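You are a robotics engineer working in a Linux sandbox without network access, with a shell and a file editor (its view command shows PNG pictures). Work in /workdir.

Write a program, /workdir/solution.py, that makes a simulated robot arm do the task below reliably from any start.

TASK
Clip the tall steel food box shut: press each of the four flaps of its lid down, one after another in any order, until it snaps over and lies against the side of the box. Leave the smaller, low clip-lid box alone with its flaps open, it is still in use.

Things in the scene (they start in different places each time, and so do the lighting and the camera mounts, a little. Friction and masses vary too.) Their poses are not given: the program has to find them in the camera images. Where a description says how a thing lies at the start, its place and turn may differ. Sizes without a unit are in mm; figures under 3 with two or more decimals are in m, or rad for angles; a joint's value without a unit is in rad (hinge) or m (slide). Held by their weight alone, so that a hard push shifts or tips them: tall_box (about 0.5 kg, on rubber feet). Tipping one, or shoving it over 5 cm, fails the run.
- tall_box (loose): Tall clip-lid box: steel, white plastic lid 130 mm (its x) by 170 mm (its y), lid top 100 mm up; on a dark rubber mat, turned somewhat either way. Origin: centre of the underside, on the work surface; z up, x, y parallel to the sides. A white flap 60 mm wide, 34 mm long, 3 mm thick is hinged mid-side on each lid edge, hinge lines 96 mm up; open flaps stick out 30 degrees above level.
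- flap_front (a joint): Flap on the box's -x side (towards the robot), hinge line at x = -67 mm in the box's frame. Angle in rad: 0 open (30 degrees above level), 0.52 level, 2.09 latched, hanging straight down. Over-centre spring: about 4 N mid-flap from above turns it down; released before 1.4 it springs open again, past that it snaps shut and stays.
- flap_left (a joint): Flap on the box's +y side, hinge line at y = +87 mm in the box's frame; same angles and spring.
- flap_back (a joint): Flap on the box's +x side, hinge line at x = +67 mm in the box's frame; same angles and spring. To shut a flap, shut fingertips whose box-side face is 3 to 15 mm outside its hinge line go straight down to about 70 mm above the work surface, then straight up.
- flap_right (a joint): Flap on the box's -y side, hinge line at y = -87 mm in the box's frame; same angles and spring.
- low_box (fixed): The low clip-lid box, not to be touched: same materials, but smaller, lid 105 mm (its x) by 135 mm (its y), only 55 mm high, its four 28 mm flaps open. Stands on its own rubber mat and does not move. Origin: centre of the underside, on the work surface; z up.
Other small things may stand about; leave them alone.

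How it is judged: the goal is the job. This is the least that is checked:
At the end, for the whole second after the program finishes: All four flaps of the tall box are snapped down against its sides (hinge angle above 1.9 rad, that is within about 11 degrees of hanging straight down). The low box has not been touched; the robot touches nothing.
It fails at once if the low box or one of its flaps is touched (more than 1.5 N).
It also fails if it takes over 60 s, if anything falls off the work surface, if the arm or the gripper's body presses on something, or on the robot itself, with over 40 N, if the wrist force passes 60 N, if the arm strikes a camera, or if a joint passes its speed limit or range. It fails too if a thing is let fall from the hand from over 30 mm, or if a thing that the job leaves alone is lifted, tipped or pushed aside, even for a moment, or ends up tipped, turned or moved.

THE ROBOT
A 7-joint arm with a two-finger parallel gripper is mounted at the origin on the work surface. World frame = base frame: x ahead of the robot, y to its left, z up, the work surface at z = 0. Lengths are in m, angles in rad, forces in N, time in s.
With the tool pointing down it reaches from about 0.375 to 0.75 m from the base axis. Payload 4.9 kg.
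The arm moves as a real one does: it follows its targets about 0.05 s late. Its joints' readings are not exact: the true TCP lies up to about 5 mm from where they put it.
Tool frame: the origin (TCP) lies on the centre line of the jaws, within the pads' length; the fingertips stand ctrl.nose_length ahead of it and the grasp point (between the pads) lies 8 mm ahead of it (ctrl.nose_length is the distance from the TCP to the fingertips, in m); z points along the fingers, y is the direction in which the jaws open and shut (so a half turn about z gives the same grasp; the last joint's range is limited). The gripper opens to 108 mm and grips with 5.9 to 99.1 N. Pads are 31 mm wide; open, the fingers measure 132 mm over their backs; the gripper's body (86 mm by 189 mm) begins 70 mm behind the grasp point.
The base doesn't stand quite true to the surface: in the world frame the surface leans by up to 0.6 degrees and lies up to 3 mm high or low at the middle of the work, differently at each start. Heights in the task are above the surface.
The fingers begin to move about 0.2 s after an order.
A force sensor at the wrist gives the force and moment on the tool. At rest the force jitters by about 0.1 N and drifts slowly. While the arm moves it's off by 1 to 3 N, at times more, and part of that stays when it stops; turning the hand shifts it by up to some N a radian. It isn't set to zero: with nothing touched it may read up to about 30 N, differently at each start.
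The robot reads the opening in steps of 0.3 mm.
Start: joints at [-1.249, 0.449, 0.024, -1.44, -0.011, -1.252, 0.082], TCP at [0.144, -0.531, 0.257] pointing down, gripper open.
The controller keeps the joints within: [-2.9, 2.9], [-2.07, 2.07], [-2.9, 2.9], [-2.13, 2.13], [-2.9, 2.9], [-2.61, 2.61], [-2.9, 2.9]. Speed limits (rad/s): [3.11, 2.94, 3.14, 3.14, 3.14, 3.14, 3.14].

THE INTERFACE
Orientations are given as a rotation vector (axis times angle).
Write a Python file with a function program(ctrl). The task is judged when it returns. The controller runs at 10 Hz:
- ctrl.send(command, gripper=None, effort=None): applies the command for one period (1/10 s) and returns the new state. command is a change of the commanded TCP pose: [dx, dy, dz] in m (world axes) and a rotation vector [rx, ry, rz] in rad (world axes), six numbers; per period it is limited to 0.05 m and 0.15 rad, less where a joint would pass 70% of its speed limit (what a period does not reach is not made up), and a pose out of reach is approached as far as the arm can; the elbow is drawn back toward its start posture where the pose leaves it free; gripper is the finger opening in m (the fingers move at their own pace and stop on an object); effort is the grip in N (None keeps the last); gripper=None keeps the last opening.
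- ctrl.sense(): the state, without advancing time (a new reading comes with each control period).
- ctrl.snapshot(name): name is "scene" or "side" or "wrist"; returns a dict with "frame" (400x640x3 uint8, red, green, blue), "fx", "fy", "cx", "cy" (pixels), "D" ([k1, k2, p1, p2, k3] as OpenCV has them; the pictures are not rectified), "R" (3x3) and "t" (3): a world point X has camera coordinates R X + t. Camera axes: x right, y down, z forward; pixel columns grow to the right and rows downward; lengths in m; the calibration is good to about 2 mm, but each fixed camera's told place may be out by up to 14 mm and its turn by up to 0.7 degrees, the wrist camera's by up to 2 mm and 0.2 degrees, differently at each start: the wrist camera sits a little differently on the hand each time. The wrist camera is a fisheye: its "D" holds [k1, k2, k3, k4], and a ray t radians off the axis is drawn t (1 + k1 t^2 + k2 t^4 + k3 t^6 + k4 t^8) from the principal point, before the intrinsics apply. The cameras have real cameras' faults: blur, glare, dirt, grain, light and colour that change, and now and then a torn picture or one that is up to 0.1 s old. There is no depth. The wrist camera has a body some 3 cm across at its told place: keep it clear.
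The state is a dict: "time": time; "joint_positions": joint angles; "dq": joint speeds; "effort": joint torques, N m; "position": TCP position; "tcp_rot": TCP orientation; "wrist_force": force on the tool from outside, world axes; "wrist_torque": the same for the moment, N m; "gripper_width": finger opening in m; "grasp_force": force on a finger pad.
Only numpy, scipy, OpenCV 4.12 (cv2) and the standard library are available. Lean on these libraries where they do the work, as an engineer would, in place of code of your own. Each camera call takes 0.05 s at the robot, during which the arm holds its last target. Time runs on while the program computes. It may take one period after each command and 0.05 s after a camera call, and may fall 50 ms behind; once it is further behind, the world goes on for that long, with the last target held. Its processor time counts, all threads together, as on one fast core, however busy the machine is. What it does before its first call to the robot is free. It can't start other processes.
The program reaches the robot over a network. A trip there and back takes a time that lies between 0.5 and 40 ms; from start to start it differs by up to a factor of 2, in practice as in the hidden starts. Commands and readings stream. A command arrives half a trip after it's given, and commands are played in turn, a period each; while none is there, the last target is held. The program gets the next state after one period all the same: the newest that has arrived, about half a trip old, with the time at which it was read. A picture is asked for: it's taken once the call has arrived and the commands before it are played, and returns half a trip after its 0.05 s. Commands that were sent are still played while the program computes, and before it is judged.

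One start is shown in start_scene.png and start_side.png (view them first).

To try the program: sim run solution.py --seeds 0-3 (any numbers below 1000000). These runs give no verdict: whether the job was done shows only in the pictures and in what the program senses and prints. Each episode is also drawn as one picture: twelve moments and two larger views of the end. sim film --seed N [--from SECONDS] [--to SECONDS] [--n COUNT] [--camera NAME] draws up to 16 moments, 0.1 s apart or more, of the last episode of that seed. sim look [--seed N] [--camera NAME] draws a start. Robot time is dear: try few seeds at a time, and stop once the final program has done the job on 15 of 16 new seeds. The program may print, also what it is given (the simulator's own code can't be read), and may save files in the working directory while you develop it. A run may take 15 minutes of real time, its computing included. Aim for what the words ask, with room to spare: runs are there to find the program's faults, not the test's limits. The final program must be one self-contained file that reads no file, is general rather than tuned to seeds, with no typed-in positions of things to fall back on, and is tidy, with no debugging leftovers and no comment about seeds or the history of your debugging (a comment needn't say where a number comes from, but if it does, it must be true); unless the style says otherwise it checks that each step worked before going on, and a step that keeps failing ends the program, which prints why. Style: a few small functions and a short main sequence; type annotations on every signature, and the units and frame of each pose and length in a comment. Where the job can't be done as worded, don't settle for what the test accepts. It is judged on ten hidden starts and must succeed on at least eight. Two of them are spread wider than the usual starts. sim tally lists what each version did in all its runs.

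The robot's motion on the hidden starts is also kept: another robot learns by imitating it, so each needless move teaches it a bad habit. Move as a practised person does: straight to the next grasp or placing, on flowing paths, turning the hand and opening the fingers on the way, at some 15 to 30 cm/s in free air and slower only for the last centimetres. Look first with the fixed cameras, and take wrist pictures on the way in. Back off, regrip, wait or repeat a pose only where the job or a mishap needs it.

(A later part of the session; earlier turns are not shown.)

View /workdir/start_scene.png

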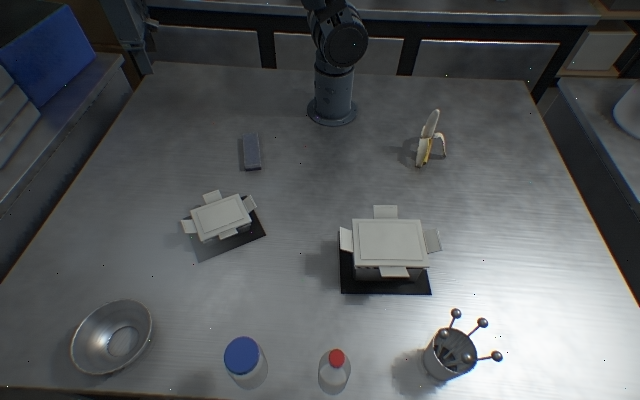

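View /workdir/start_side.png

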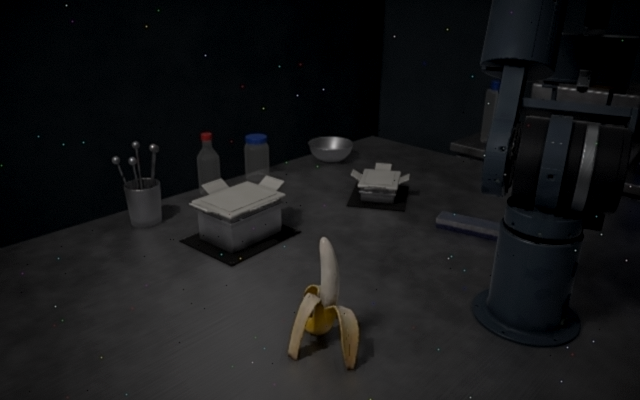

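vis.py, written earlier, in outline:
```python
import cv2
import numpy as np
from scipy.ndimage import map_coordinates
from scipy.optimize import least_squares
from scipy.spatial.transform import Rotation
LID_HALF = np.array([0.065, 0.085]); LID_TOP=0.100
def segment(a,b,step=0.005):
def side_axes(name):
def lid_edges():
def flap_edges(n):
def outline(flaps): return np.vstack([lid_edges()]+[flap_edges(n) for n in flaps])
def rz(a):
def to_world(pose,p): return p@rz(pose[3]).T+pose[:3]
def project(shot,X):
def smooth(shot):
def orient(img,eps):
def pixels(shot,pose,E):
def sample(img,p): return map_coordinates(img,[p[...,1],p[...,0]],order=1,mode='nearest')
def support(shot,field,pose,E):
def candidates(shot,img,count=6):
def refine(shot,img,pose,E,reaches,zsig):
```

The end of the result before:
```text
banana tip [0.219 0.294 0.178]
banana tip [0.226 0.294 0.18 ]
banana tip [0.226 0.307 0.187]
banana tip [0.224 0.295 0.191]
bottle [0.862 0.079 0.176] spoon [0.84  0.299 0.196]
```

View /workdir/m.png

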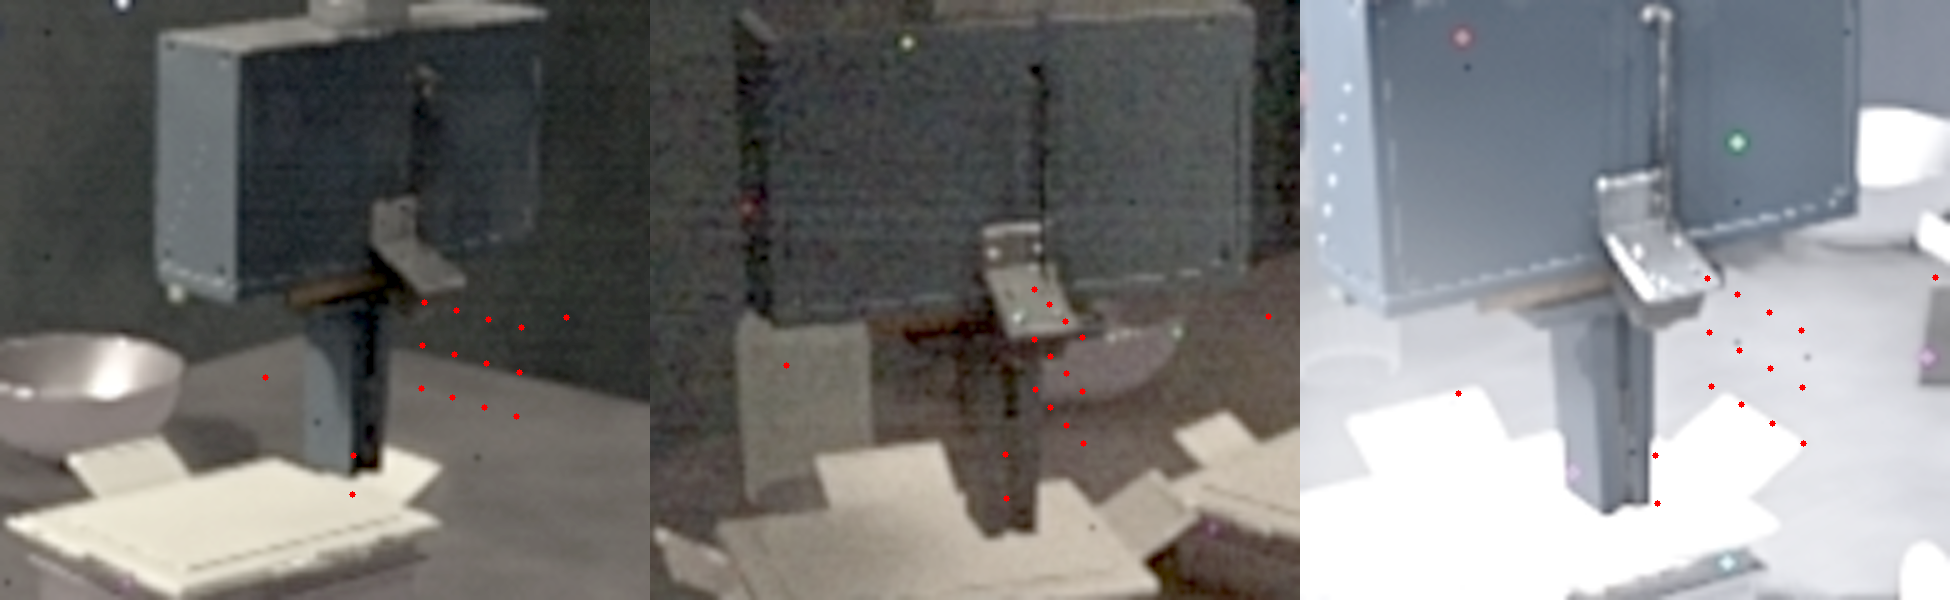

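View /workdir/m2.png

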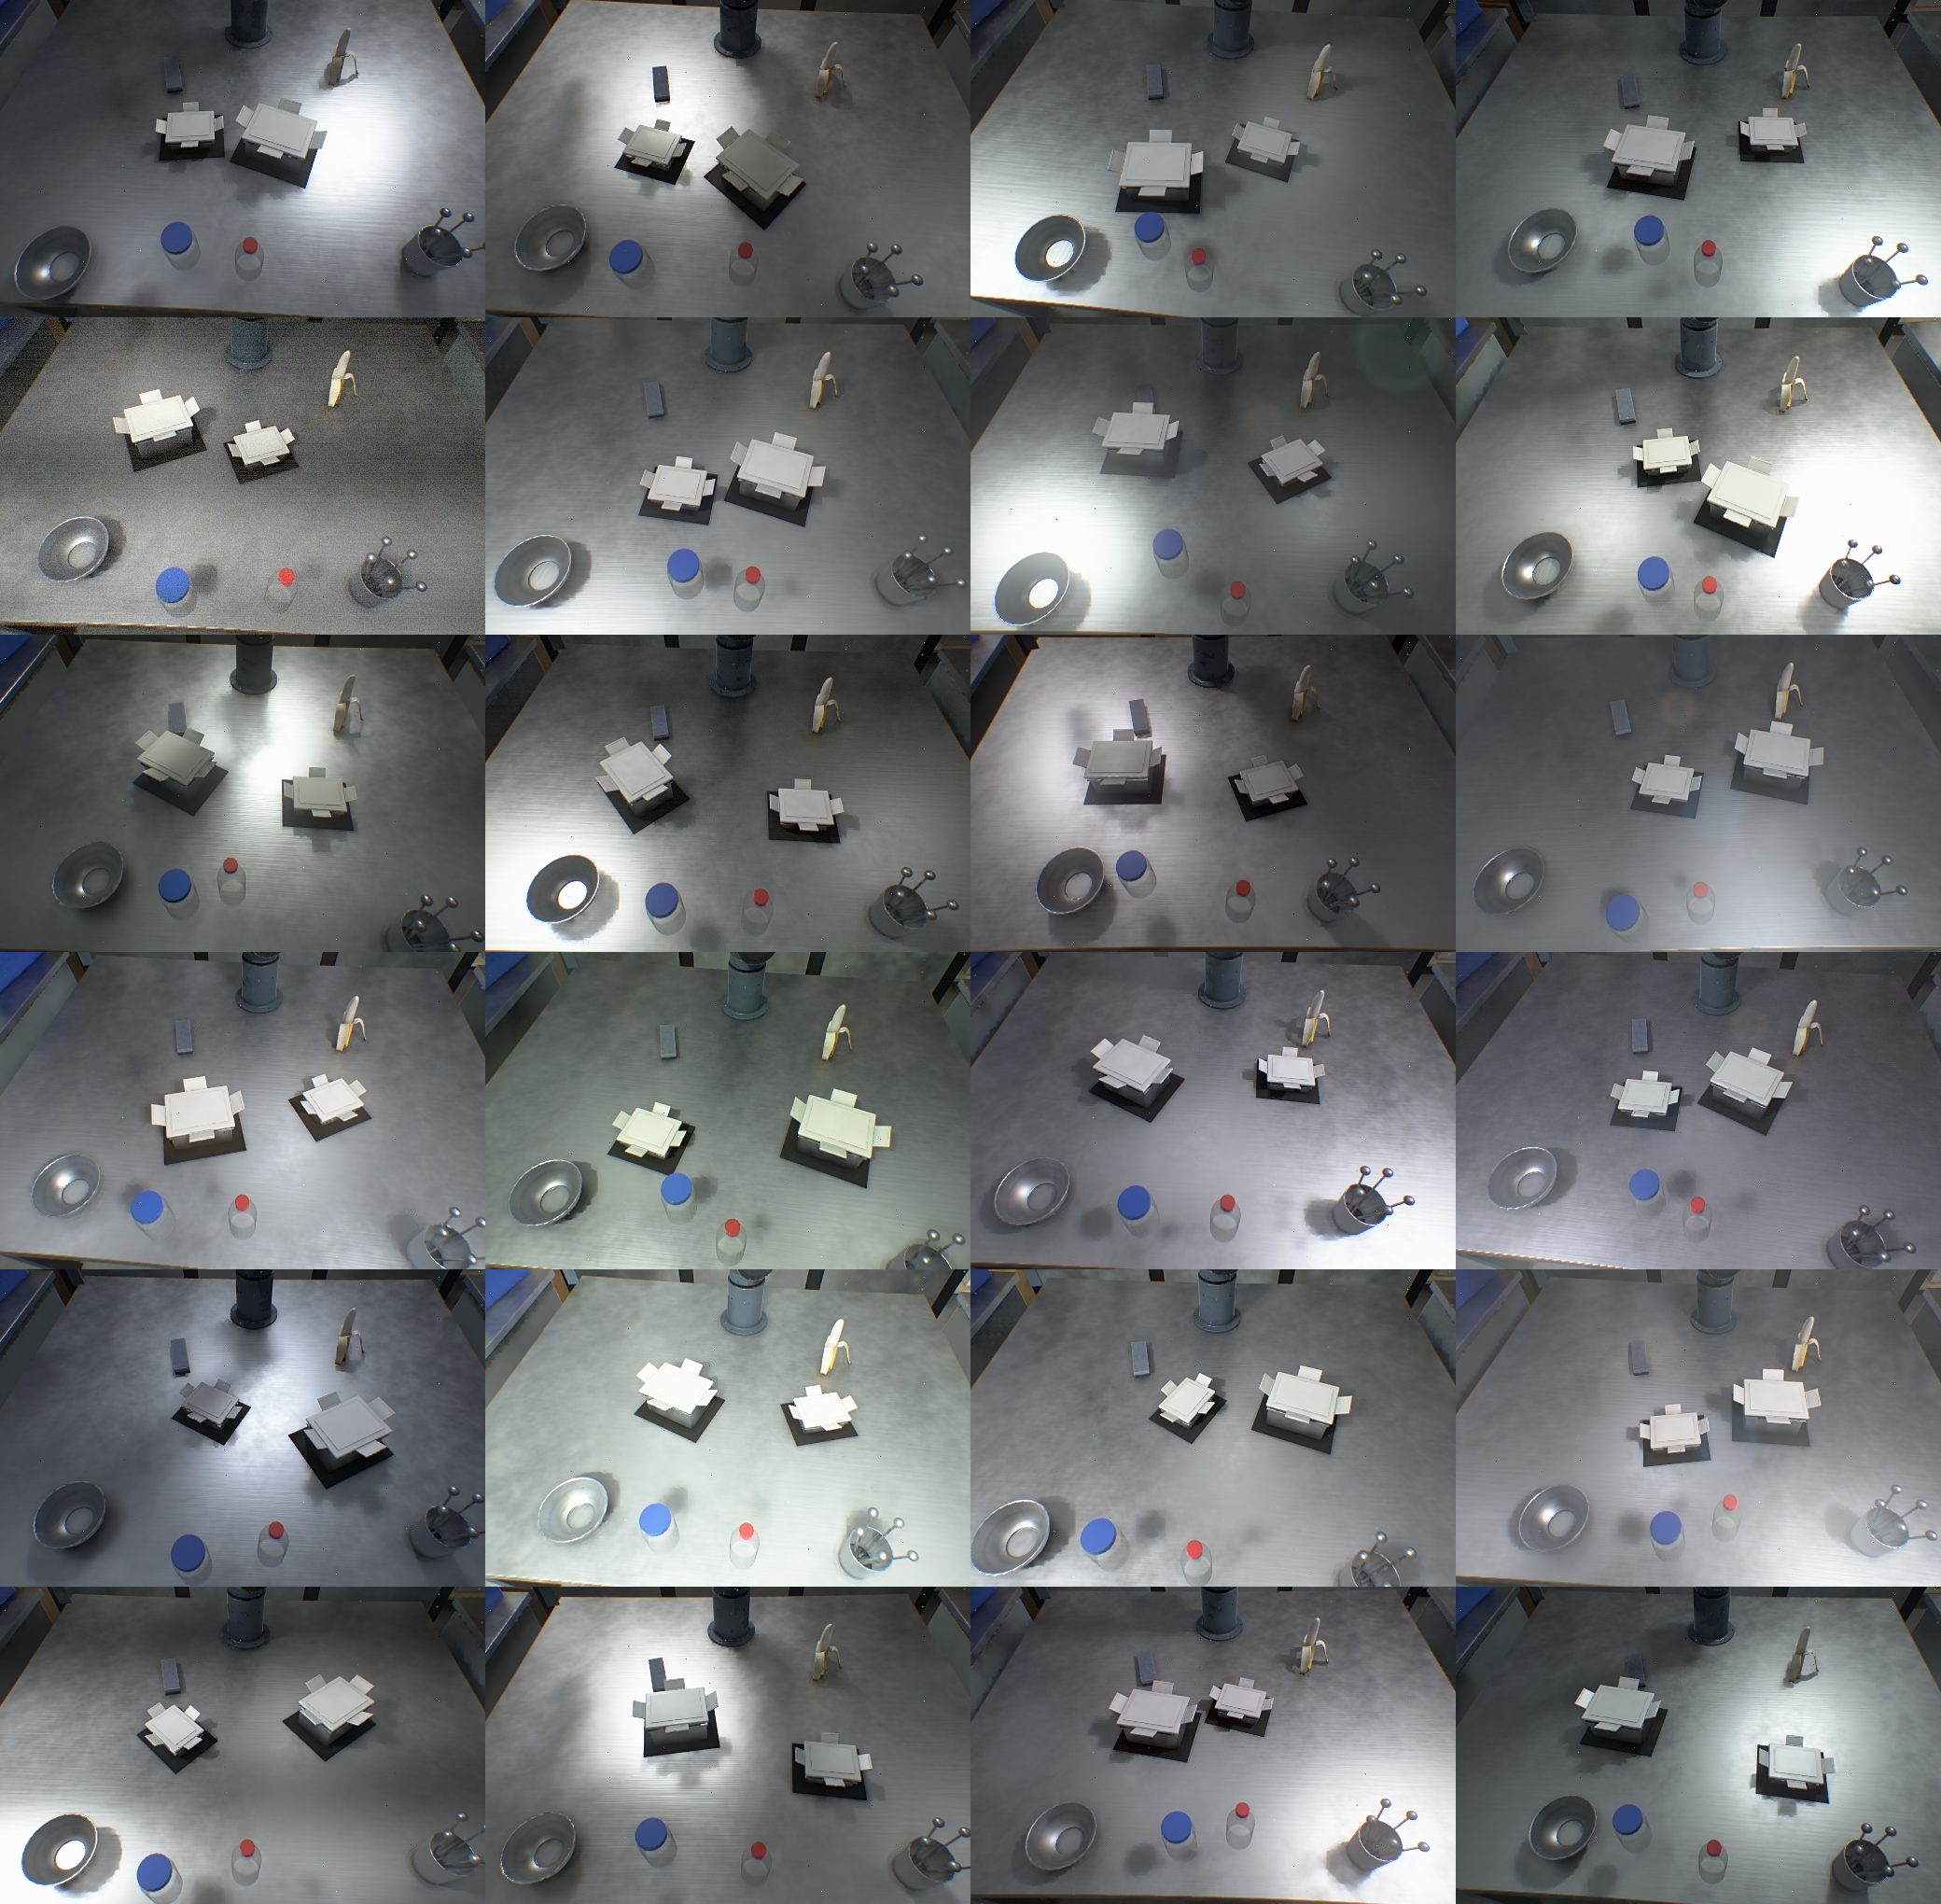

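```bash
cd /workdir; cat > solution.py <<'E'
"""Clip the tall food box shut by pressing its four flaps down with the shut fingertips.

The scene camera finds the box, the wrist camera refines its pose on the way in, the wrist force
confirms each press, and a wrist picture on withdrawing confirms that no flap still sticks out.

Units are m, rad, s and N unless a comment says otherwise.
  pose:  [x, y, z, yaw] in the world frame, of the box's origin or of the fingertips (tool pointing
         down, yaw being the heading of the tool's x axis)
  path:  rows of fingertip poses
  edges: rows of [point, unit tangent] in the box frame
  shot:  a camera snapshot; positions in it are [column, row] in pixels
"""
from collections.abc import Iterable, Iterator
from typing import Any

import cv2
import numpy as np
from scipy.interpolate import BPoly, make_interp_spline
from scipy.ndimage import map_coordinates
from scipy.optimize import least_squares
from scipy.spatial.transform import Rotation

Array = np.ndarray
Shot = dict[str, Any]

# The tall box (m, rad, box frame). FLAPS gives each flap's outward direction, in pressing order.
FLAPS = {"front": (-1, 0, 0), "left": (0, 1, 0), "back": (1, 0, 0), "right": (0, -1, 0)}
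UP = np.array([0.0, 0.0, 1.0])
LID_HALF = np.array([0.065, 0.085, 0.0])
HINGE_HALF = np.array([0.067, 0.087, 0.0])
LID_Z, HINGE_Z = 0.099, 0.096
FLAP_HALF_WIDTH, FLAP_LENGTH, FLAP_RISE = 0.030, 0.034, np.radians(30)

# The stroke (m, box frame; the tool's x axis is kept along the box's).
FINGER_HALF = np.array([0.0155, 0.011, 0.0])  # half the section of the shut fingertips
GAP = 0.010  # from the hinge line to the fingertips' box-side face
BOTTOM_Z, CLEAR_Z, ENTRY_Z, HOVER_Z, ARCH_Z = 0.069, 0.105, 0.125, 0.140, 0.165  # fingertip heights

PERIOD = 0.1  # s
TRAVEL_SPEED, HOP_SPEED, PRESS_SPEED = 0.28, 0.20, 0.08  # m/s
ACCELERATION = 0.6  # m/s^2
FLAP_FORCE, JAM_FORCE = 2.0, 20.0  # N: least that a flap pushes back with; more than any flap does
BOX_SEEN, FLAP_SEEN = 0.40, 0.35  # least edge support (0 to 1) for the box and for an open flap
TRIES = 3


class Failure(Exception):
    """A step cannot be completed."""


# ---------------------------------------------------------------- geometry

def turn(yaw: float) -> Array:
    """Rotation matrix for yaw (rad) about z."""
    return Rotation.from_rotvec(yaw * UP).as_matrix()


def to_world(box: Array, points: Array) -> Array:
    """Box-frame points (m) in the world frame."""
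    return points @ turn(box[3]).T + box[:3]


def over_flap(box: Array, flap: str, height: float) -> Array:
    """Fingertip pose on a flap's pressing line, at height (m, box frame)."""
    point = np.array(FLAPS[flap]) * (HINGE_HALF + GAP + FINGER_HALF) + height * UP
    return np.r_[to_world(box, point), box[3]]


def segment(start: Array, end: Array) -> Array:
    """Edges about 5 mm apart between two points (m, box frame)."""
    length = np.linalg.norm(end - start)
    points = np.linspace(start, end, round(length / 0.005) + 2)[1:-1]
    return np.c_[points, np.tile((end - start) / length, (len(points), 1))]


def flap_edges(flap: str) -> Array:
    """The three free sides of an open flap."""
    out = np.array(FLAPS[flap])
    hinge, side = out * HINGE_HALF + HINGE_Z * UP, FLAP_HALF_WIDTH * np.cross(UP, out)
    run = FLAP_LENGTH * (np.cos(FLAP_RISE) * out + np.sin(FLAP_RISE) * UP)
    root, tip = hinge + 0.15 * run, hinge + run
    return np.vstack([segment(root - side, tip - side), segment(tip - side, tip + side),
                      segment(tip + side, root + side)])


def outline(open_flaps: Iterable[str]) -> Array:
    """Edges of the lid on both sides of each hinge, and of the given open flaps."""
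    parts = [flap_edges(flap) for flap in open_flaps]
    for out in FLAPS.values():
        middle = out * LID_HALF + LID_Z * UP
        for along in (np.cross(UP, out), np.cross(out, UP)):
            parts.append(segment(middle + along * FLAP_HALF_WIDTH, middle + along * LID_HALF))
    return np.vstack(parts)


# ---------------------------------------------------------------- vision

def project(shot: Shot, points: Array) -> Array:
    """Pixels of world points (m), for a fisheye or a pinhole camera."""
    rays, k = points @ shot["R"].T + shot["t"], shot["D"]
    if len(k) == 4:
        off_axis = np.hypot(rays[:, :1], rays[:, 1:2]) + 1e-12
        angle = np.arctan2(off_axis, rays[:, 2:])
        plane = rays[:, :2] / off_axis * angle * np.polyval([*k[::-1], 1], angle ** 2)
    else:
        plane = rays[:, :2] / rays[:, 2:]
        plane *= np.polyval([k[4], k[1], k[0], 1], (plane ** 2).sum(1, keepdims=True))
    return plane * [shot["fx"], shot["fy"]] + [shot["cx"], shot["cy"]]


def take(ctrl: Any, camera: str) -> Shot:
    """A snapshot, with a denoised "grey" picture and the "last_row" that the hand leaves clear."""
    shot = dict(ctrl.snapshot(camera))
    grey = cv2.cvtColor(shot["frame"], cv2.COLOR_RGB2GRAY)
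    shot["grey"] = cv2.GaussianBlur(cv2.medianBlur(grey, 3).astype(np.float32), (0, 0), 0.7)
    shot["last_row"] = len(grey)
    if camera == "wrist":
        state = ctrl.sense()
        tip = Rotation.from_rotvec(state["tcp_rot"]).apply([[0.0, 0.0, ctrl.nose_length]])
        shot["last_row"] = project(shot, state["position"] + tip)[0, 1]
    return shot


def sample(image: Array, pixels: Array) -> Array:
    """Interpolated values of a one-channel image."""
    return map_coordinates(image, [pixels[..., 1], pixels[..., 0]], order=1, mode="nearest")


def edge_field(grey: Array) -> Array:
    """[cos, sin] of twice the gradient's angle, fading where it is faint: blind to edge polarity."""
    gx, gy = (cv2.Sobel(grey, cv2.CV_32F, *order, scale=1 / 8) for order in ((1, 0), (0, 1)))
    return np.dstack([gx * gx - gy * gy, 2 * gx * gy]) / (gx * gx + gy * gy + 3.0)[..., None]


def view(shot: Shot, box: Array, edges: Array) -> tuple[Array, Array, Array]:
    """Box-frame points (m), pixels and unit image normals of the edges that the hand leaves clear."""
    pixels = project(shot, to_world(box, edges[:, :3]))
    tangents = project(shot, to_world(box, edges[:, :3] + 0.001 * edges[:, 3:])) - pixels
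    normals = tangents[:, ::-1] * [-1, 1] / np.linalg.norm(tangents, axis=1, keepdims=True)
    clear = pixels[:, 1] < shot["last_row"]
    return edges[clear, :3], pixels[clear], normals[clear]


def support(shot: Shot, box: Array, edges: Array) -> float:
    """How well the picture shows these edges: about 0 for not at all, 1 for perfectly."""
    _, pixels, normals = view(shot, box, edges)
    field, (nx, ny) = edge_field(shot["grey"]), normals.T
    match = sample(field[..., 0], pixels) * (nx * nx - ny * ny) + sample(field[..., 1], pixels) * 2 * nx * ny
    return float(match.sum() / max(len(match), len(edges) / 2))


def search(shot: Shot, edges: Array, centre: Array, span: tuple[float, float], yaws: Array) -> Array:
    """Rough box pose, by template matching in the plane of the lid.

    Covers the given yaws (rad), and span (m, world x and y) either way of centre (m, world).
    """
    cell, half = 0.0035, 38  # m per cell; cells from a template's middle to its border
    xs, ys = (c + cell * np.arange(-half - s // cell, half + s // cell + 1) for c, s in zip(centre, span))
    height, eye = centre[2] + LID_Z, -shot["R"].T @ shot["t"]
    grid = np.dstack(np.meshgrid(xs, ys, [height]))
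    pixels = project(shot, grid.reshape(-1, 3)).reshape(len(ys), len(xs), 2)
    field = edge_field(sample(shot["grey"], pixels)) * (pixels[..., 1:] < shot["last_row"])
    field = cv2.GaussianBlur(field, (0, 0), 1.0)
    scores = []
    for yaw in yaws:
        rays = to_world(np.r_[centre, yaw], edges[:, :3]) - eye
        flat = eye + rays * (height - eye[2]) / rays[:, 2:]
        columns, rows = np.clip(np.round((flat - centre)[:, :2] / cell).astype(int), -half, half).T + half
        angles = 2 * (np.arctan2(edges[:, 4], edges[:, 3]) + yaw + np.pi / 2)
        template = np.zeros((2 * half + 1, 2 * half + 1, 2), np.float32)
        template[rows, columns] = np.c_[np.cos(angles), np.sin(angles)]
        scores.append(cv2.matchTemplate(field, template, cv2.TM_CCORR))
    k, row, column = np.unravel_index(np.argmax(scores), np.shape(scores))
    return np.array([xs[column + half], ys[row + half], centre[2], yaws[k]])


def refine(shot: Shot, edges: Array, box: Array, height_doubt: float) -> Array:
    """Box pose fitted to the nearest image edges; height_doubt (m) says how freely z may change."""
    height = box[2]
    for reach in (4, 2, 2):  # pixels searched to each side of an edge
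        points, pixels, normals = view(shot, box, edges)
        offsets = np.arange(-reach, reach + 0.1, 0.25)
        across = pixels[:, None] + offsets[:, None] * normals[:, None]
        step = 0.5 * normals[:, None]
        slopes = abs(sample(shot["grey"], across + step) - sample(shot["grey"], across - step))
        best = (slopes * np.exp(-0.5 * (offsets / reach) ** 2)).argmax(1)
        found, slope = across[np.arange(len(best)), best], slopes[np.arange(len(best)), best]
        weights = slope / (slope + 3) * (abs(offsets[best]) < reach)

        def misfit(pose: Array) -> Array:
            distances = ((project(shot, to_world(pose, points)) - found) * normals).sum(1)
            return np.r_[weights * distances, (pose[2] - height) / height_doubt]

        box = least_squares(misfit, box, loss="soft_l1", f_scale=0.5, x_scale=[1, 1, 1, 10], max_nfev=6).x
    return box


def find_box(ctrl: Any) -> Array:
    """Pose of the tall box, searched for all over the arm's reach with the scene camera."""
    edges = outline(FLAPS)
    for _ in range(2 * TRIES):
        shot = take(ctrl, "scene")
        box = search(shot, edges, np.array([0.55, 0.0, 0.0]), (0.22, 0.48), np.radians(np.arange(-70, 71, 5)))
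        box = refine(shot, edges, box, height_doubt=0.001)
        if support(shot, box, edges) > BOX_SEEN:
            return box
    raise Failure("the scene camera does not show the tall box")


def sight(ctrl: Any, box: Array, open_flaps: Iterable[str]) -> tuple[Array | None, Shot]:
    """One wrist picture, and the box pose in it near the given one (None if the box does not show)."""
    shot, edges = take(ctrl, "wrist"), outline(open_flaps)
    box = search(shot, edges, box[:3], (0.04, 0.04), box[3:])
    box = refine(shot, edges, box, height_doubt=0.01)
    return (box if support(shot, box, edges) > BOX_SEEN else None), shot


def confirm(ctrl: Any, box: Array, open_flaps: Iterable[str]) -> tuple[Array, Shot]:
    """Box pose once a wrist picture agrees with the estimate before it, and that picture."""
    for _ in range(3 * TRIES):
        seen, shot = sight(ctrl, box, open_flaps)
        if seen is not None:
            if np.all(abs(seen - box) < [0.003, 0.003, 0.005, 0.04]):
                return seen, shot
            box = seen
    raise Failure("the wrist camera does not show the tall box steadily")


# ---------------------------------------------------------------- motion

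class Hand:
    """Streams fingertip poses to the controller, with the fingers shut."""

    def __init__(self, ctrl: Any) -> None:
        self.ctrl = ctrl
        state = ctrl.sense()
        self.rotation = Rotation.from_rotvec(state["tcp_rot"])  # commanded, world frame
        heading = self.rotation.apply([1.0, 0.0, 0.0])
        self.pose = np.r_[self.tip(), np.arctan2(heading[1], heading[0])]  # commanded

    def tip(self) -> Array:
        """Measured fingertip position (m, world)."""
        return self.ctrl.sense()["position"] - self.ctrl.nose_length * UP

    def step(self, pose: Array) -> float:
        """Go to pose in one period; returns the upward wrist force (N, not zeroed)."""
        rotation = Rotation.from_euler("xz", [np.pi, pose[3]])
        command = np.r_[pose[:3] - self.pose[:3], (rotation * self.rotation.inv()).as_rotvec()]
        self.pose, self.rotation = pose, rotation
        return float(self.ctrl.send(command, gripper=0.0, effort=20.0)["wrist_force"][2])

    def follow(self, path: Array) -> None:
        """Play a path, one pose per period."""
        for pose in path:
            self.step(pose)


def bezier(*controls: Array) -> Array:
    """Closely spaced points of the Bezier curve with these control points."""
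    return BPoly(np.array(controls)[:, None], [0, 1])(np.linspace(0, 1, 80))


def pace(path: Array, first: float, top: float, last: float) -> Array:
    """A closely spaced path resampled to one pose per period, for first, top and last speed (m/s)."""
    steps = np.linalg.norm(np.diff(path[:, :3], axis=0), axis=1)
    done = np.cumsum(steps) - steps / 2
    squared = np.minimum(first ** 2 + 2 * ACCELERATION * done, last ** 2 + 2 * ACCELERATION * (steps.sum() - done))
    times = np.r_[0, np.cumsum(steps / np.minimum(np.sqrt(squared), top))]
    ticks = np.linspace(0, times[-1], int(np.ceil(times[-1] / PERIOD)) + 1)
    return make_interp_spline(times, path, k=1)(ticks[1:])


def sweep(start: Array, goal: Array) -> Array:
    """Path that swings round the robot's base at the start's height and curves down onto goal."""
    a, b = (np.r_[np.hypot(*p[:2]), np.arctan2(p[1], p[0]), p[2:]] for p in (start, goal))
    above = np.r_[b[:2], a[2], b[3]]
    radius, bearing, z, yaw = bezier(a, (a + above) / 2, above, above, b).T
    return np.c_[radius * np.cos(bearing), radius * np.sin(bearing), z, yaw]


def arch(start: Array, goal: Array, box: Array) -> Array:
    """Path straight up to above the lid, over the box and down onto goal."""
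    clear, rise, fall = start.copy(), start.copy(), goal.copy()
    clear[2] = max(start[2] + 0.001, box[2] + CLEAR_Z)
    rise[2] = fall[2] = box[2] + ARCH_Z
    return np.vstack([bezier(start, clear)[:-1], bezier(clear, rise, fall, goal)])


# ---------------------------------------------------------------- the job

def approach(hand: Hand, box: Array) -> Array:
    """Travel to above the front flap, steering by wrist pictures; returns the refined box pose."""
    goal = over_flap(box, "front", HOVER_Z)
    path = pace(sweep(hand.pose, goal), 0.0, TRAVEL_SPEED, PRESS_SPEED)
    far, near = path[:-4], path[-4:]
    hand.follow(far)
    seen, _ = sight(hand.ctrl, box, FLAPS)
    box = box if seen is None else seen
    hand.follow(near + np.outer([0.2, 0.55, 0.85, 1.0], over_flap(box, "front", HOVER_Z) - goal))
    return confirm(hand.ctrl, box, FLAPS)[0]


def press(hand: Hand, box: Array, flap: str) -> bool:
    """Stroke down from above a flap; True if it pushed back and then snapped away."""
    entry, bottom = over_flap(box, flap, ENTRY_Z), over_flap(box, flap, BOTTOM_Z)
    path = pace(bezier(hand.pose, entry, entry, entry, bottom), PRESS_SPEED, PRESS_SPEED, 0.0)
    forces = [hand.ctrl.sense()["wrist_force"][2]]
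    for pose in path:
        forces.append(hand.step(pose))
        if forces[-1] - forces[0] > JAM_FORCE:
            return False
    return True


def inspect(hand: Hand, box: Array) -> tuple[Array, list[str]]:
    """Withdraw to where the wrist camera sees the whole lid; returns the box pose and open flaps."""
    hand.follow(pace(arch(hand.pose, over_flap(box, "front", ARCH_Z), box), 0.0, HOP_SPEED, 0.0))
    box, shot = confirm(hand.ctrl, box, [])
    return box, [flap for flap in FLAPS if support(shot, box, flap_edges(flap)) > FLAP_SEEN]


def program(ctrl: Any) -> None:
    hand = Hand(ctrl)
    box = approach(hand, find_box(ctrl))
    for flap in FLAPS:
        if flap != "front":
            hand.follow(pace(arch(hand.pose, over_flap(box, flap, ENTRY_Z), box), 0.0, HOP_SPEED, PRESS_SPEED))
        press(hand, box, flap)
    print(inspect(hand, box))
E
cat > wrap.py <<'E'

# ---- development logging
import pickle as _pk, time as _tm
_program, _support, _press = program, support, press
_L = dict(steps=[], shots=[], marks=[], fits=[])
class _Spy:
    def __init__(s,c): s.c=c; s.nose_length=c.nose_length
    def sense(s): return s.c.sense()
    def send(s,cmd,**k):
        st=s.c.send(cmd,**k); _L['steps'].append((np.array(cmd),st)); return st
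    def snapshot(s,n):
        sh=s.c.snapshot(n); _L['shots'].append((n,sh,len(_L['steps']))); return sh
def support(shot,box,edges):
    v=_support(shot,box,edges); _L['fits'].append((len(_L['shots'])-1,box.copy(),len(edges),v,shot['last_row'])); return v
def press(hand,box,flap):
    a=len(_L['steps']); r=_press(hand,box,flap); _L['marks'].append((flap,a,len(_L['steps']),box.copy(),r)); return r
def program(ctrl):
    try: _program(_Spy(ctrl))
    finally:
        n=f'/workdir/data/r{_tm.time_ns()}.pkl'; _pk.dump(_L,open(n,'wb')); print(n)
E
cat > rep.py <<'E'
import sys,pickle,numpy as np
from solution import *
np.set_printoptions(precision=4,suppress=True,linewidth=200)
for f in sys.argv[1:]:
    L=pickle.load(open(f,'rb')); print('==',f,'end',L['steps'][-1][1]['time'] if L['steps'] else None)
    for i,b,n,v,r in L['fits']:
        if n>40: print('  ',L['shots'][i][0],L['shots'][i][2],b,n,'%.2f'%v)
    print('   flap support',[round(v,2) for i,b,n,v,r in L['fits'] if n<=40])
    for flap,a,e,box,r in L['marks']:
        S=[s for _,s in L['steps'][a-2:e+2]]; F=np.array([s['wrist_force'] for s in S]); F=(F-F[1])@turn(box[3])
        P=(np.array([s['position'] for s in S])-box[:3]-.019*UP)@turn(box[3]); o=np.array(FLAPS[flap])
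        g=P@o-abs(o)@(HINGE_HALF+FINGER_HALF)
        fm=lambda x:' '.join('%5.1f'%v for v in x)
        print('  ',flap,r,'gap %.1f..%.1f'%(g[2:].min()*1e3,g[2:].max()*1e3),'q4 %.2f'%S[-3]['joint_positions'][3]); print('     z ',fm(P[:,2]*1e3)); print('     Fz',fm(F[:,2])); print('     Fo',fm(F@o))
E
cat > t5.py <<'E'
from solution import *
import pickle,glob,time
np.set_printoptions(precision=3,suppress=True)
G=[pickle.load(open(f,'rb'))['scene'][0] for f in sorted(glob.glob('data/g*'))]
class C:
    def __init__(s,sh): s.sh=sh
    def snapshot(s,n): return s.sh
E=outline(FLAPS)
for sh in G+[dict(G[5],frame=cv2.imread(f.strip())[...,::-1].copy()) for f in open('looks.txt')]:
    t=time.process_time()
    try: b=find_box(C(sh)); print(b,'%.2f'%support(take(C(sh),'scene'),b,E),'%.2f'%(time.process_time()-t),'r %.3f %.3f'%tuple(np.hypot(*over_flap(b,k,0)[:2]) for k in('front','back')))
    except Failure as e: print(e)
E
python3 t5.py
```

```text
[ 0.524 -0.278 -0.006  0.39 ] 0.93 0.55 r 0.539 0.656
[ 0.506 -0.107 -0.003 -0.174] 0.92 0.53 r 0.424 0.609
[ 0.475  0.268  0.    -0.222] 0.93 0.52 r 0.481 0.617
[ 0.529  0.105  0.007 -0.494] 0.82 0.52 r 0.472 0.614
[ 0.51  -0.198  0.004 -0.47 ] 0.93 0.52 r 0.455 0.639
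[0.555 0.067 0.    0.007] 0.84 0.52 r 0.468 0.651
[ 0.523  0.107  0.02  -0.363] 0.92 0.52 r 0.458 0.614
[ 0.614  0.083  0.002 -0.734] 0.82 0.49 r 0.564 0.682
[ 0.625 -0.132 -0.     0.007] 0.90 0.46 r 0.549 0.729
[ 0.561 -0.122 -0.017 -0.156] 0.92 0.46 r 0.481 0.666
[ 0.425 -0.237  0.017  0.412] 0.92 0.41 r 0.437 0.548
[ 0.582  0.132  0.015 -0.315] 0.95 0.49 r 0.520 0.678
[ 0.456 -0.211 -0.002 -0.043] 0.92 0.51 r 0.418 0.589
[ 0.648  0.135 -0.    -0.411] 0.83 0.50 r 0.589 0.740
[ 0.488 -0.179  0.    -0.515] 0.86 0.54 r 0.429 0.611
[ 0.534 -0.242 -0.005 -0.865] 0.92 0.53 r 0.504 0.671
[ 0.498 -0.252 -0.     0.042] 0.83 0.54 r 0.479 0.640
[ 0.473  0.224  0.016 -0.218] 0.92 0.52 r 0.454 0.599
[ 0.604 -0.105 -0.005  0.217] 0.93 0.46 r 0.528 0.699
[ 0.635  0.283 -0.003 -0.344] 0.93 0.42 r 0.631 0.764
[ 0.467 -0.219  0.016 -0.48 ] 0.92 0.48 r 0.424 0.608
[ 0.488  0.143 -0.002 -0.493] 0.92 0.42 r 0.447 0.578
[0.591 0.278 0.005 0.5  ] 0.90 0.41 r 0.561 0.746
[ 0.465 -0.139 -0.007 -0.46 ] 0.90 0.42 r 0.395 0.577
[ 0.506  0.249  0.014 -0.338] 0.92 0.51 r 0.504 0.632
[ 0.49   0.221 -0.014 -0.04 ] 0.92 0.42 r 0.457 0.622
[0.451 0.27  0.    0.674] 0.90 0.46 r 0.435 0.618
[ 0.479 -0.14  -0.003  0.17 ] 0.79 0.46 r 0.418 0.584
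[ 0.495 -0.157  0.    -0.173] 0.93 0.45 r 0.427 0.611
[ 0.472 -0.218 -0.009 -0.18 ] 0.92 0.44 r 0.431 0.610
```

```bash
cd /workdir; sed -i 's/np.arange(-70, 71, 5)/np.arange(-90, 90, 5)/' solution.py; cat solution.py wrap.py > dev.py; sim run dev.py --seeds 2,6,19 | tee out.txt; python3 rep.py $(grep -o '/workdir/data/r.*pkl' out.txt)
```

```text
seed 2: ran (14.36 s)
  peaks (forces smoothed over 0.04 s; joint_speed as a share of its limit): {'wrist_N': 11.41, 'joint_speed': 0.2}
  printed:
    (array([ 0.47501206,  0.25749451, -0.00356842, -0.23824536]), [])
    /workdir/data/r1799216324697169232.pkl
seed 6: ran (13.49 s, 0.06 s of it while the program computed)
  peaks (forces smoothed over 0.04 s; joint_speed as a share of its limit): {'wrist_N': 12.64, 'joint_speed': 0.19}
  printed:
    (array([ 0.5526026 ,  0.06437169, -0.00194388, -0.01229949]), [])
    /workdir/data/r1799216322679058427.pkl
seed 19: ran (12.67 s, 0.12 s of it while the program computed)
  peaks (forces smoothed over 0.04 s; joint_speed as a share of its limit): {'wrist_N': 11.23, 'joint_speed': 0.2}
  printed:
    (array([ 0.53289842, -0.25304498, -0.00512519, -0.8682775 ]), [])
    /workdir/data/r1799216320078968372.pkl
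seed 2 drawn, picture: /workdir/pics/film_12_2.png
seed 6 drawn, picture: /workdir/pics/film_12_6.png
seed 19 drawn, picture: /workdir/pics/film_12_19.png
3 run
== /workdir/data/r1799216324697169232.pkl end 12.9917
   scene 0 [ 0.4751  0.2681  0.     -0.2224] 168 0.93
   wrist 37 [ 0.4735  0.2573 -0.0047 -0.2349] 168 0.83
   wrist 41 [ 0.4745  0.2564 -0.0036 -0.24  ] 168 0.88
   wrist 128 [ 0.475   0.2575 -0.0036 -0.2382] 72 0.89
   flap support [0.01, 0.02, 0.0, 0.18]
   front True gap 9.3..10.9 q4 -1.93
     z  161.3 145.2 136.7 130.3 121.9 114.0 106.7  99.5  92.4  85.0  77.4  71.0  69.2  75.3
     Fz   0.3   0.0   1.8   1.3   0.7   6.0   3.7  10.4   5.4   0.9   0.4   0.1  -0.0  -0.2
     Fo   1.5   0.0   0.2   0.4   0.1   4.8   2.6   4.9  -1.0  -0.2  -0.1   0.4   0.6   0.6
   left True gap 8.7..11.6 q4 -1.46
     z  142.9 131.2 121.7 115.9 109.6 101.2  93.6  85.4  77.5  71.0  69.1  74.9
     Fz   1.1   0.0  -0.7   5.7   5.1   3.6   7.8   0.6   0.8  -0.1  -0.2  -0.0
     Fo  -0.3   0.0  -0.8   3.3   2.8   0.7  -2.3  -0.8  -1.3  -0.7  -0.7  -1.1
   back True gap 8.8..11.2 q4 -1.46
     z  143.5 131.8 121.3 114.4 108.1 100.4  93.3  85.0  77.2  70.8  69.0  74.9
     Fz   0.2   0.0   0.5   5.5   4.7   3.0   8.9   0.4   0.5  -0.0  -0.3  -1.0
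     Fo   0.3   0.0  -0.5   3.8   1.9   1.3  -2.1  -0.8  -0.8  -1.0  -1.0  -0.8
   right True gap 9.2..11.0 q4 -1.88
     z  143.4 133.7 124.4 115.6 107.6  99.9  92.7  85.3  77.5  71.1  69.2  74.9
     Fz   0.6   0.0   0.3   7.3   3.2   2.7   6.3   0.6  -0.7  -1.0  -1.0  -0.5
     Fo  -1.6   0.0  -0.8   1.0   1.8   1.0  -3.4  -0.7  -0.9  -1.6  -1.1  -1.2
== /workdir/data/r1799216322679058427.pkl end 12.1333
   scene 0 [0.5554 0.0675 0.0005 0.0071] 168 0.84
   wrist 28 [ 0.5504  0.065   0.0007 -0.0025] 168 0.80
   wrist 32 [ 0.5507  0.0639  0.0001 -0.0124] 168 0.86
   wrist 119 [ 0.5526  0.0644 -0.0019 -0.0123] 72 0.94
   flap support [-0.1, 0.04, 0.06, 0.31]
   front True gap 8.9..11.4 q4 -1.96
     z  160.9 146.4 138.0 131.3 122.8 114.8 107.2  99.8  92.5  85.2  77.4  70.8  68.8  75.0
     Fz  -0.4   0.0   1.1   0.6   0.4   5.9   3.1   2.8   5.5   1.8   0.8   0.3  -0.5  -0.5
     Fo   0.2   0.0  -0.6  -0.4  -0.7   0.8   2.0   1.5  -0.1  -1.0  -0.6  -0.5  -0.2   0.1
   left True gap 9.0..10.6 q4 -1.59
     z  142.7 131.1 121.6 115.2 108.5 100.6  93.0  85.3  77.3  70.7  68.8  74.7
     Fz   1.0   0.0  -0.2   0.8   4.0   3.6  10.5   0.8   0.5  -0.3  -0.8  -0.6
     Fo  -0.2   0.0  -1.3  -1.5   2.3   0.5  -2.1  -1.0  -1.1  -1.5  -1.5  -0.9
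   back True gap 8.5..11.7 q4 -1.33
     z  142.9 130.7 120.9 114.6 108.5 100.9  93.2  85.4  77.0  70.4  68.6  74.4
     Fz   1.5   0.0   0.5   0.3   5.2   3.2  12.4   1.1   0.7   0.0   0.2  -0.3
     Fo  -0.1   0.0  -0.7  -1.2   2.9   2.0  -1.9  -0.5  -1.4  -1.2  -0.8  -1.1
   right True gap 9.5..10.7 q4 -1.65
     z  143.3 133.5 123.5 114.7 107.2  99.7  92.5  84.9  77.1  70.6  68.7  74.3
     Fz   0.2   0.0  -0.7  -0.0   2.8   1.9   7.4   0.7  -0.4  -1.3  -1.2  -1.5
     Fo  -0.3   0.0  -0.9  -1.0   2.2   1.3  -1.9  -1.1  -0.4  -0.7  -0.5  -0.6
== /workdir/data/r1799216320078968372.pkl end 11.3083
   scene 0 [ 0.5276 -0.2468  0.0005 -0.845 ] 168 0.94
   wrist 19 [ 0.5332 -0.2502 -0.0049 -0.8617] 168 0.81
   wrist 23 [ 0.5327 -0.2508 -0.0046 -0.8662] 168 0.86
   wrist 110 [ 0.5329 -0.253  -0.0051 -0.8683] 72 0.93
   flap support [-0.02, 0.0, 0.03, -0.11]
   front True gap 8.9..11.1 q4 -1.82
     z  162.2 145.6 137.2 130.9 122.5 114.4 106.8  99.5  92.4  85.0  77.2  70.7  68.8  74.9
     Fz   0.1   0.0   2.5   1.5   1.7   8.4   4.9   4.4   6.9   2.7   2.1   1.3   0.6   0.1
     Fo   0.4   0.0  -0.7  -0.2   0.3   5.3   2.5   2.7  -0.4  -0.3  -0.8   0.1   0.7   0.7
   left True gap 8.9..11.1 q4 -1.36
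     z  142.7 130.9 121.3 115.5 109.2 101.0  93.0  85.2  77.2  70.7  68.7  74.5
     Fz   0.1   0.0  -1.0   5.8   3.8   3.1   7.3   0.6  -0.5  -0.5  -0.5  -1.0
     Fo   0.5   0.0   0.1   2.4   3.8   1.6  -1.9  -0.4  -0.4   0.1  -0.5  -0.4
   back True gap 8.8..11.6 q4 -1.23
     z  140.5 129.5 120.2 114.0 108.3 100.4  93.2  85.0  76.8  70.4  68.6  74.4
     Fz   0.8   0.0   0.2   4.4   4.0   3.3  13.6   0.3  -0.3  -0.1  -0.8  -1.2
     Fo  -1.1   0.0  -1.3   1.8   2.4   1.3  -3.5  -0.7  -1.1  -1.0  -0.7  -1.6
   right True gap 9.4..10.5 q4 -1.65
     z  143.5 133.8 124.0 115.0 107.2  99.6  92.7  85.0  77.1  70.6  68.8  74.3
     Fz   0.4   0.0  -0.2  -0.8   2.5   2.4  10.5   0.1   0.2  -0.8  -1.2  -0.8
     Fo  -0.6   0.0  -2.0  -2.3  -1.2  -1.1  -4.9  -2.5  -1.9  -2.3  -2.5  -2.1
```

View /workdir/pics/film_12_6.png

```bash
cd /workdir; cat > fin.py <<'E'
import sys,pickle
from solution import *
import vis
ims=[]
for f in sys.argv[1:]:
    L=pickle.load(open(f,'rb')); i,b,*_=L['fits'][-1]
    ims.append(vis.draw(L['shots'][i][1],b,outline(FLAPS),3,80))
while len(ims)%4: ims.append(ims[0]*0)
cv2.imwrite('m.png',np.vstack([np.hstack(ims[i:i+4]) for i in range(0,len(ims),4)]))
E
python3 fin.py $(grep -o '/workdir/data/r.*pkl' out.txt); sim film --seed 6 --from 5.3 --to 6.8 --n 16 --camera side
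```

View /workdir/m.png

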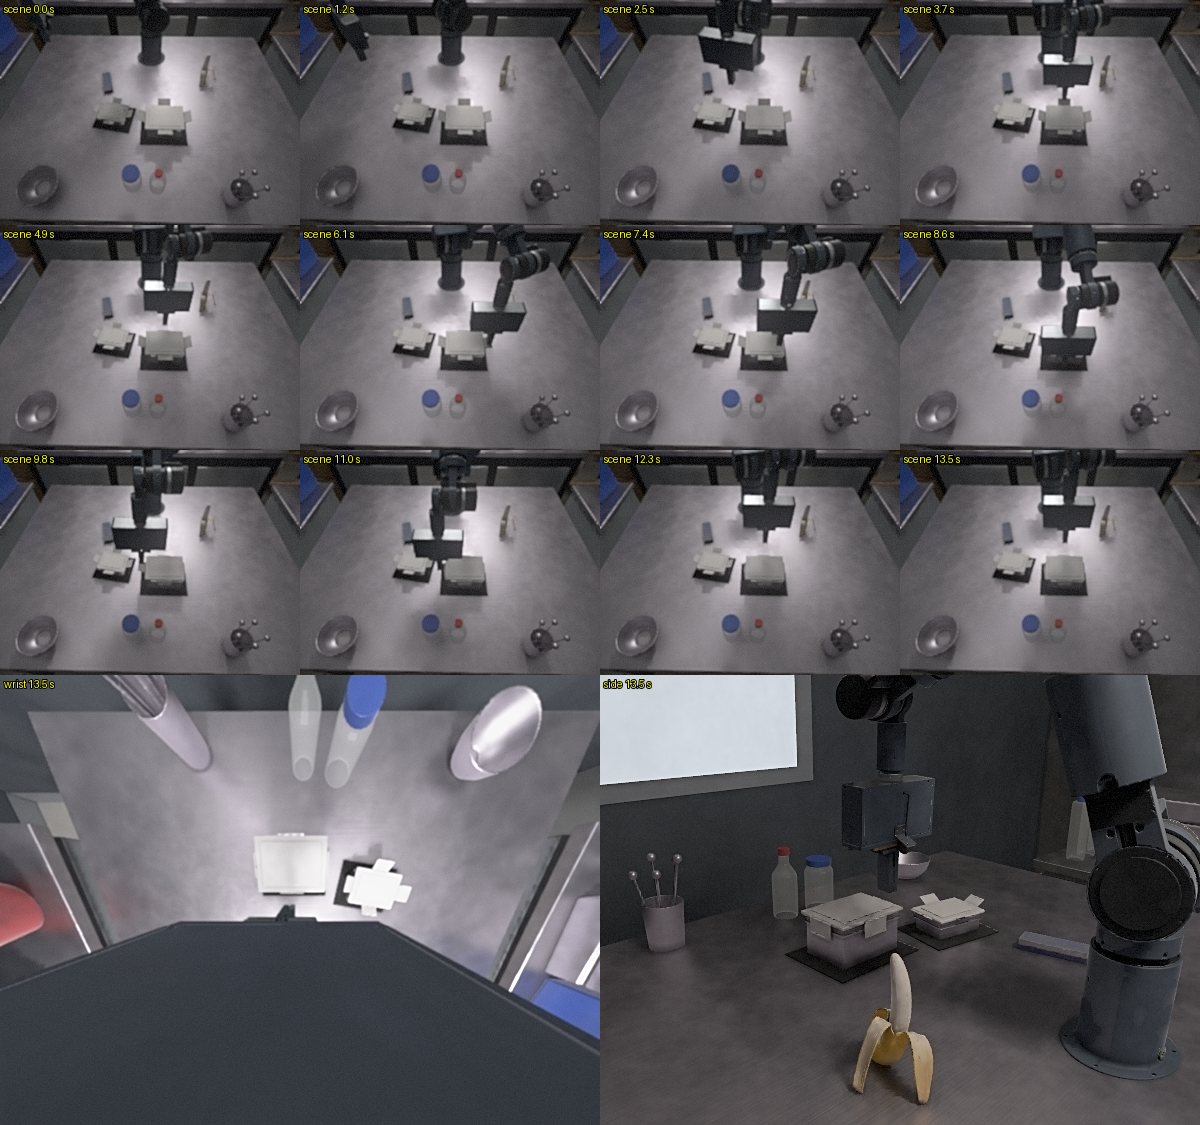

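```text
picture: /workdir/pics/part_0_6.png
```

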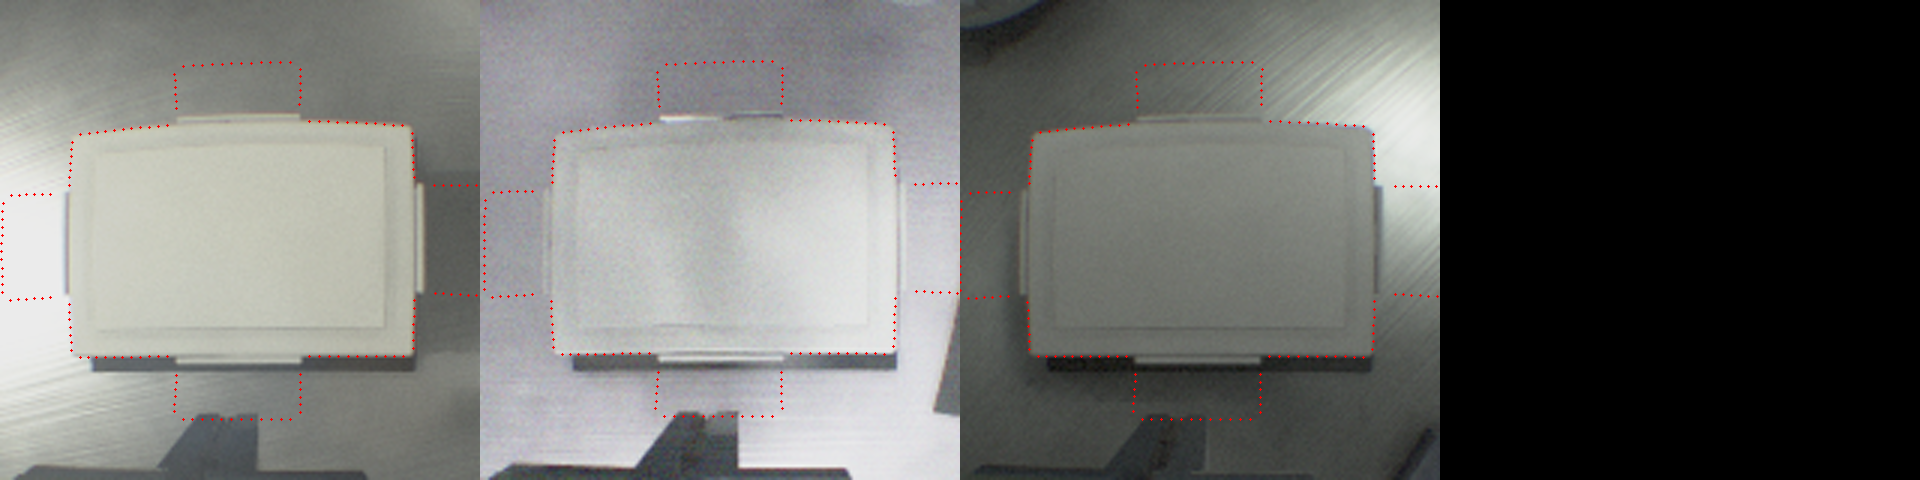

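View /workdir/pics/part_0_6.png

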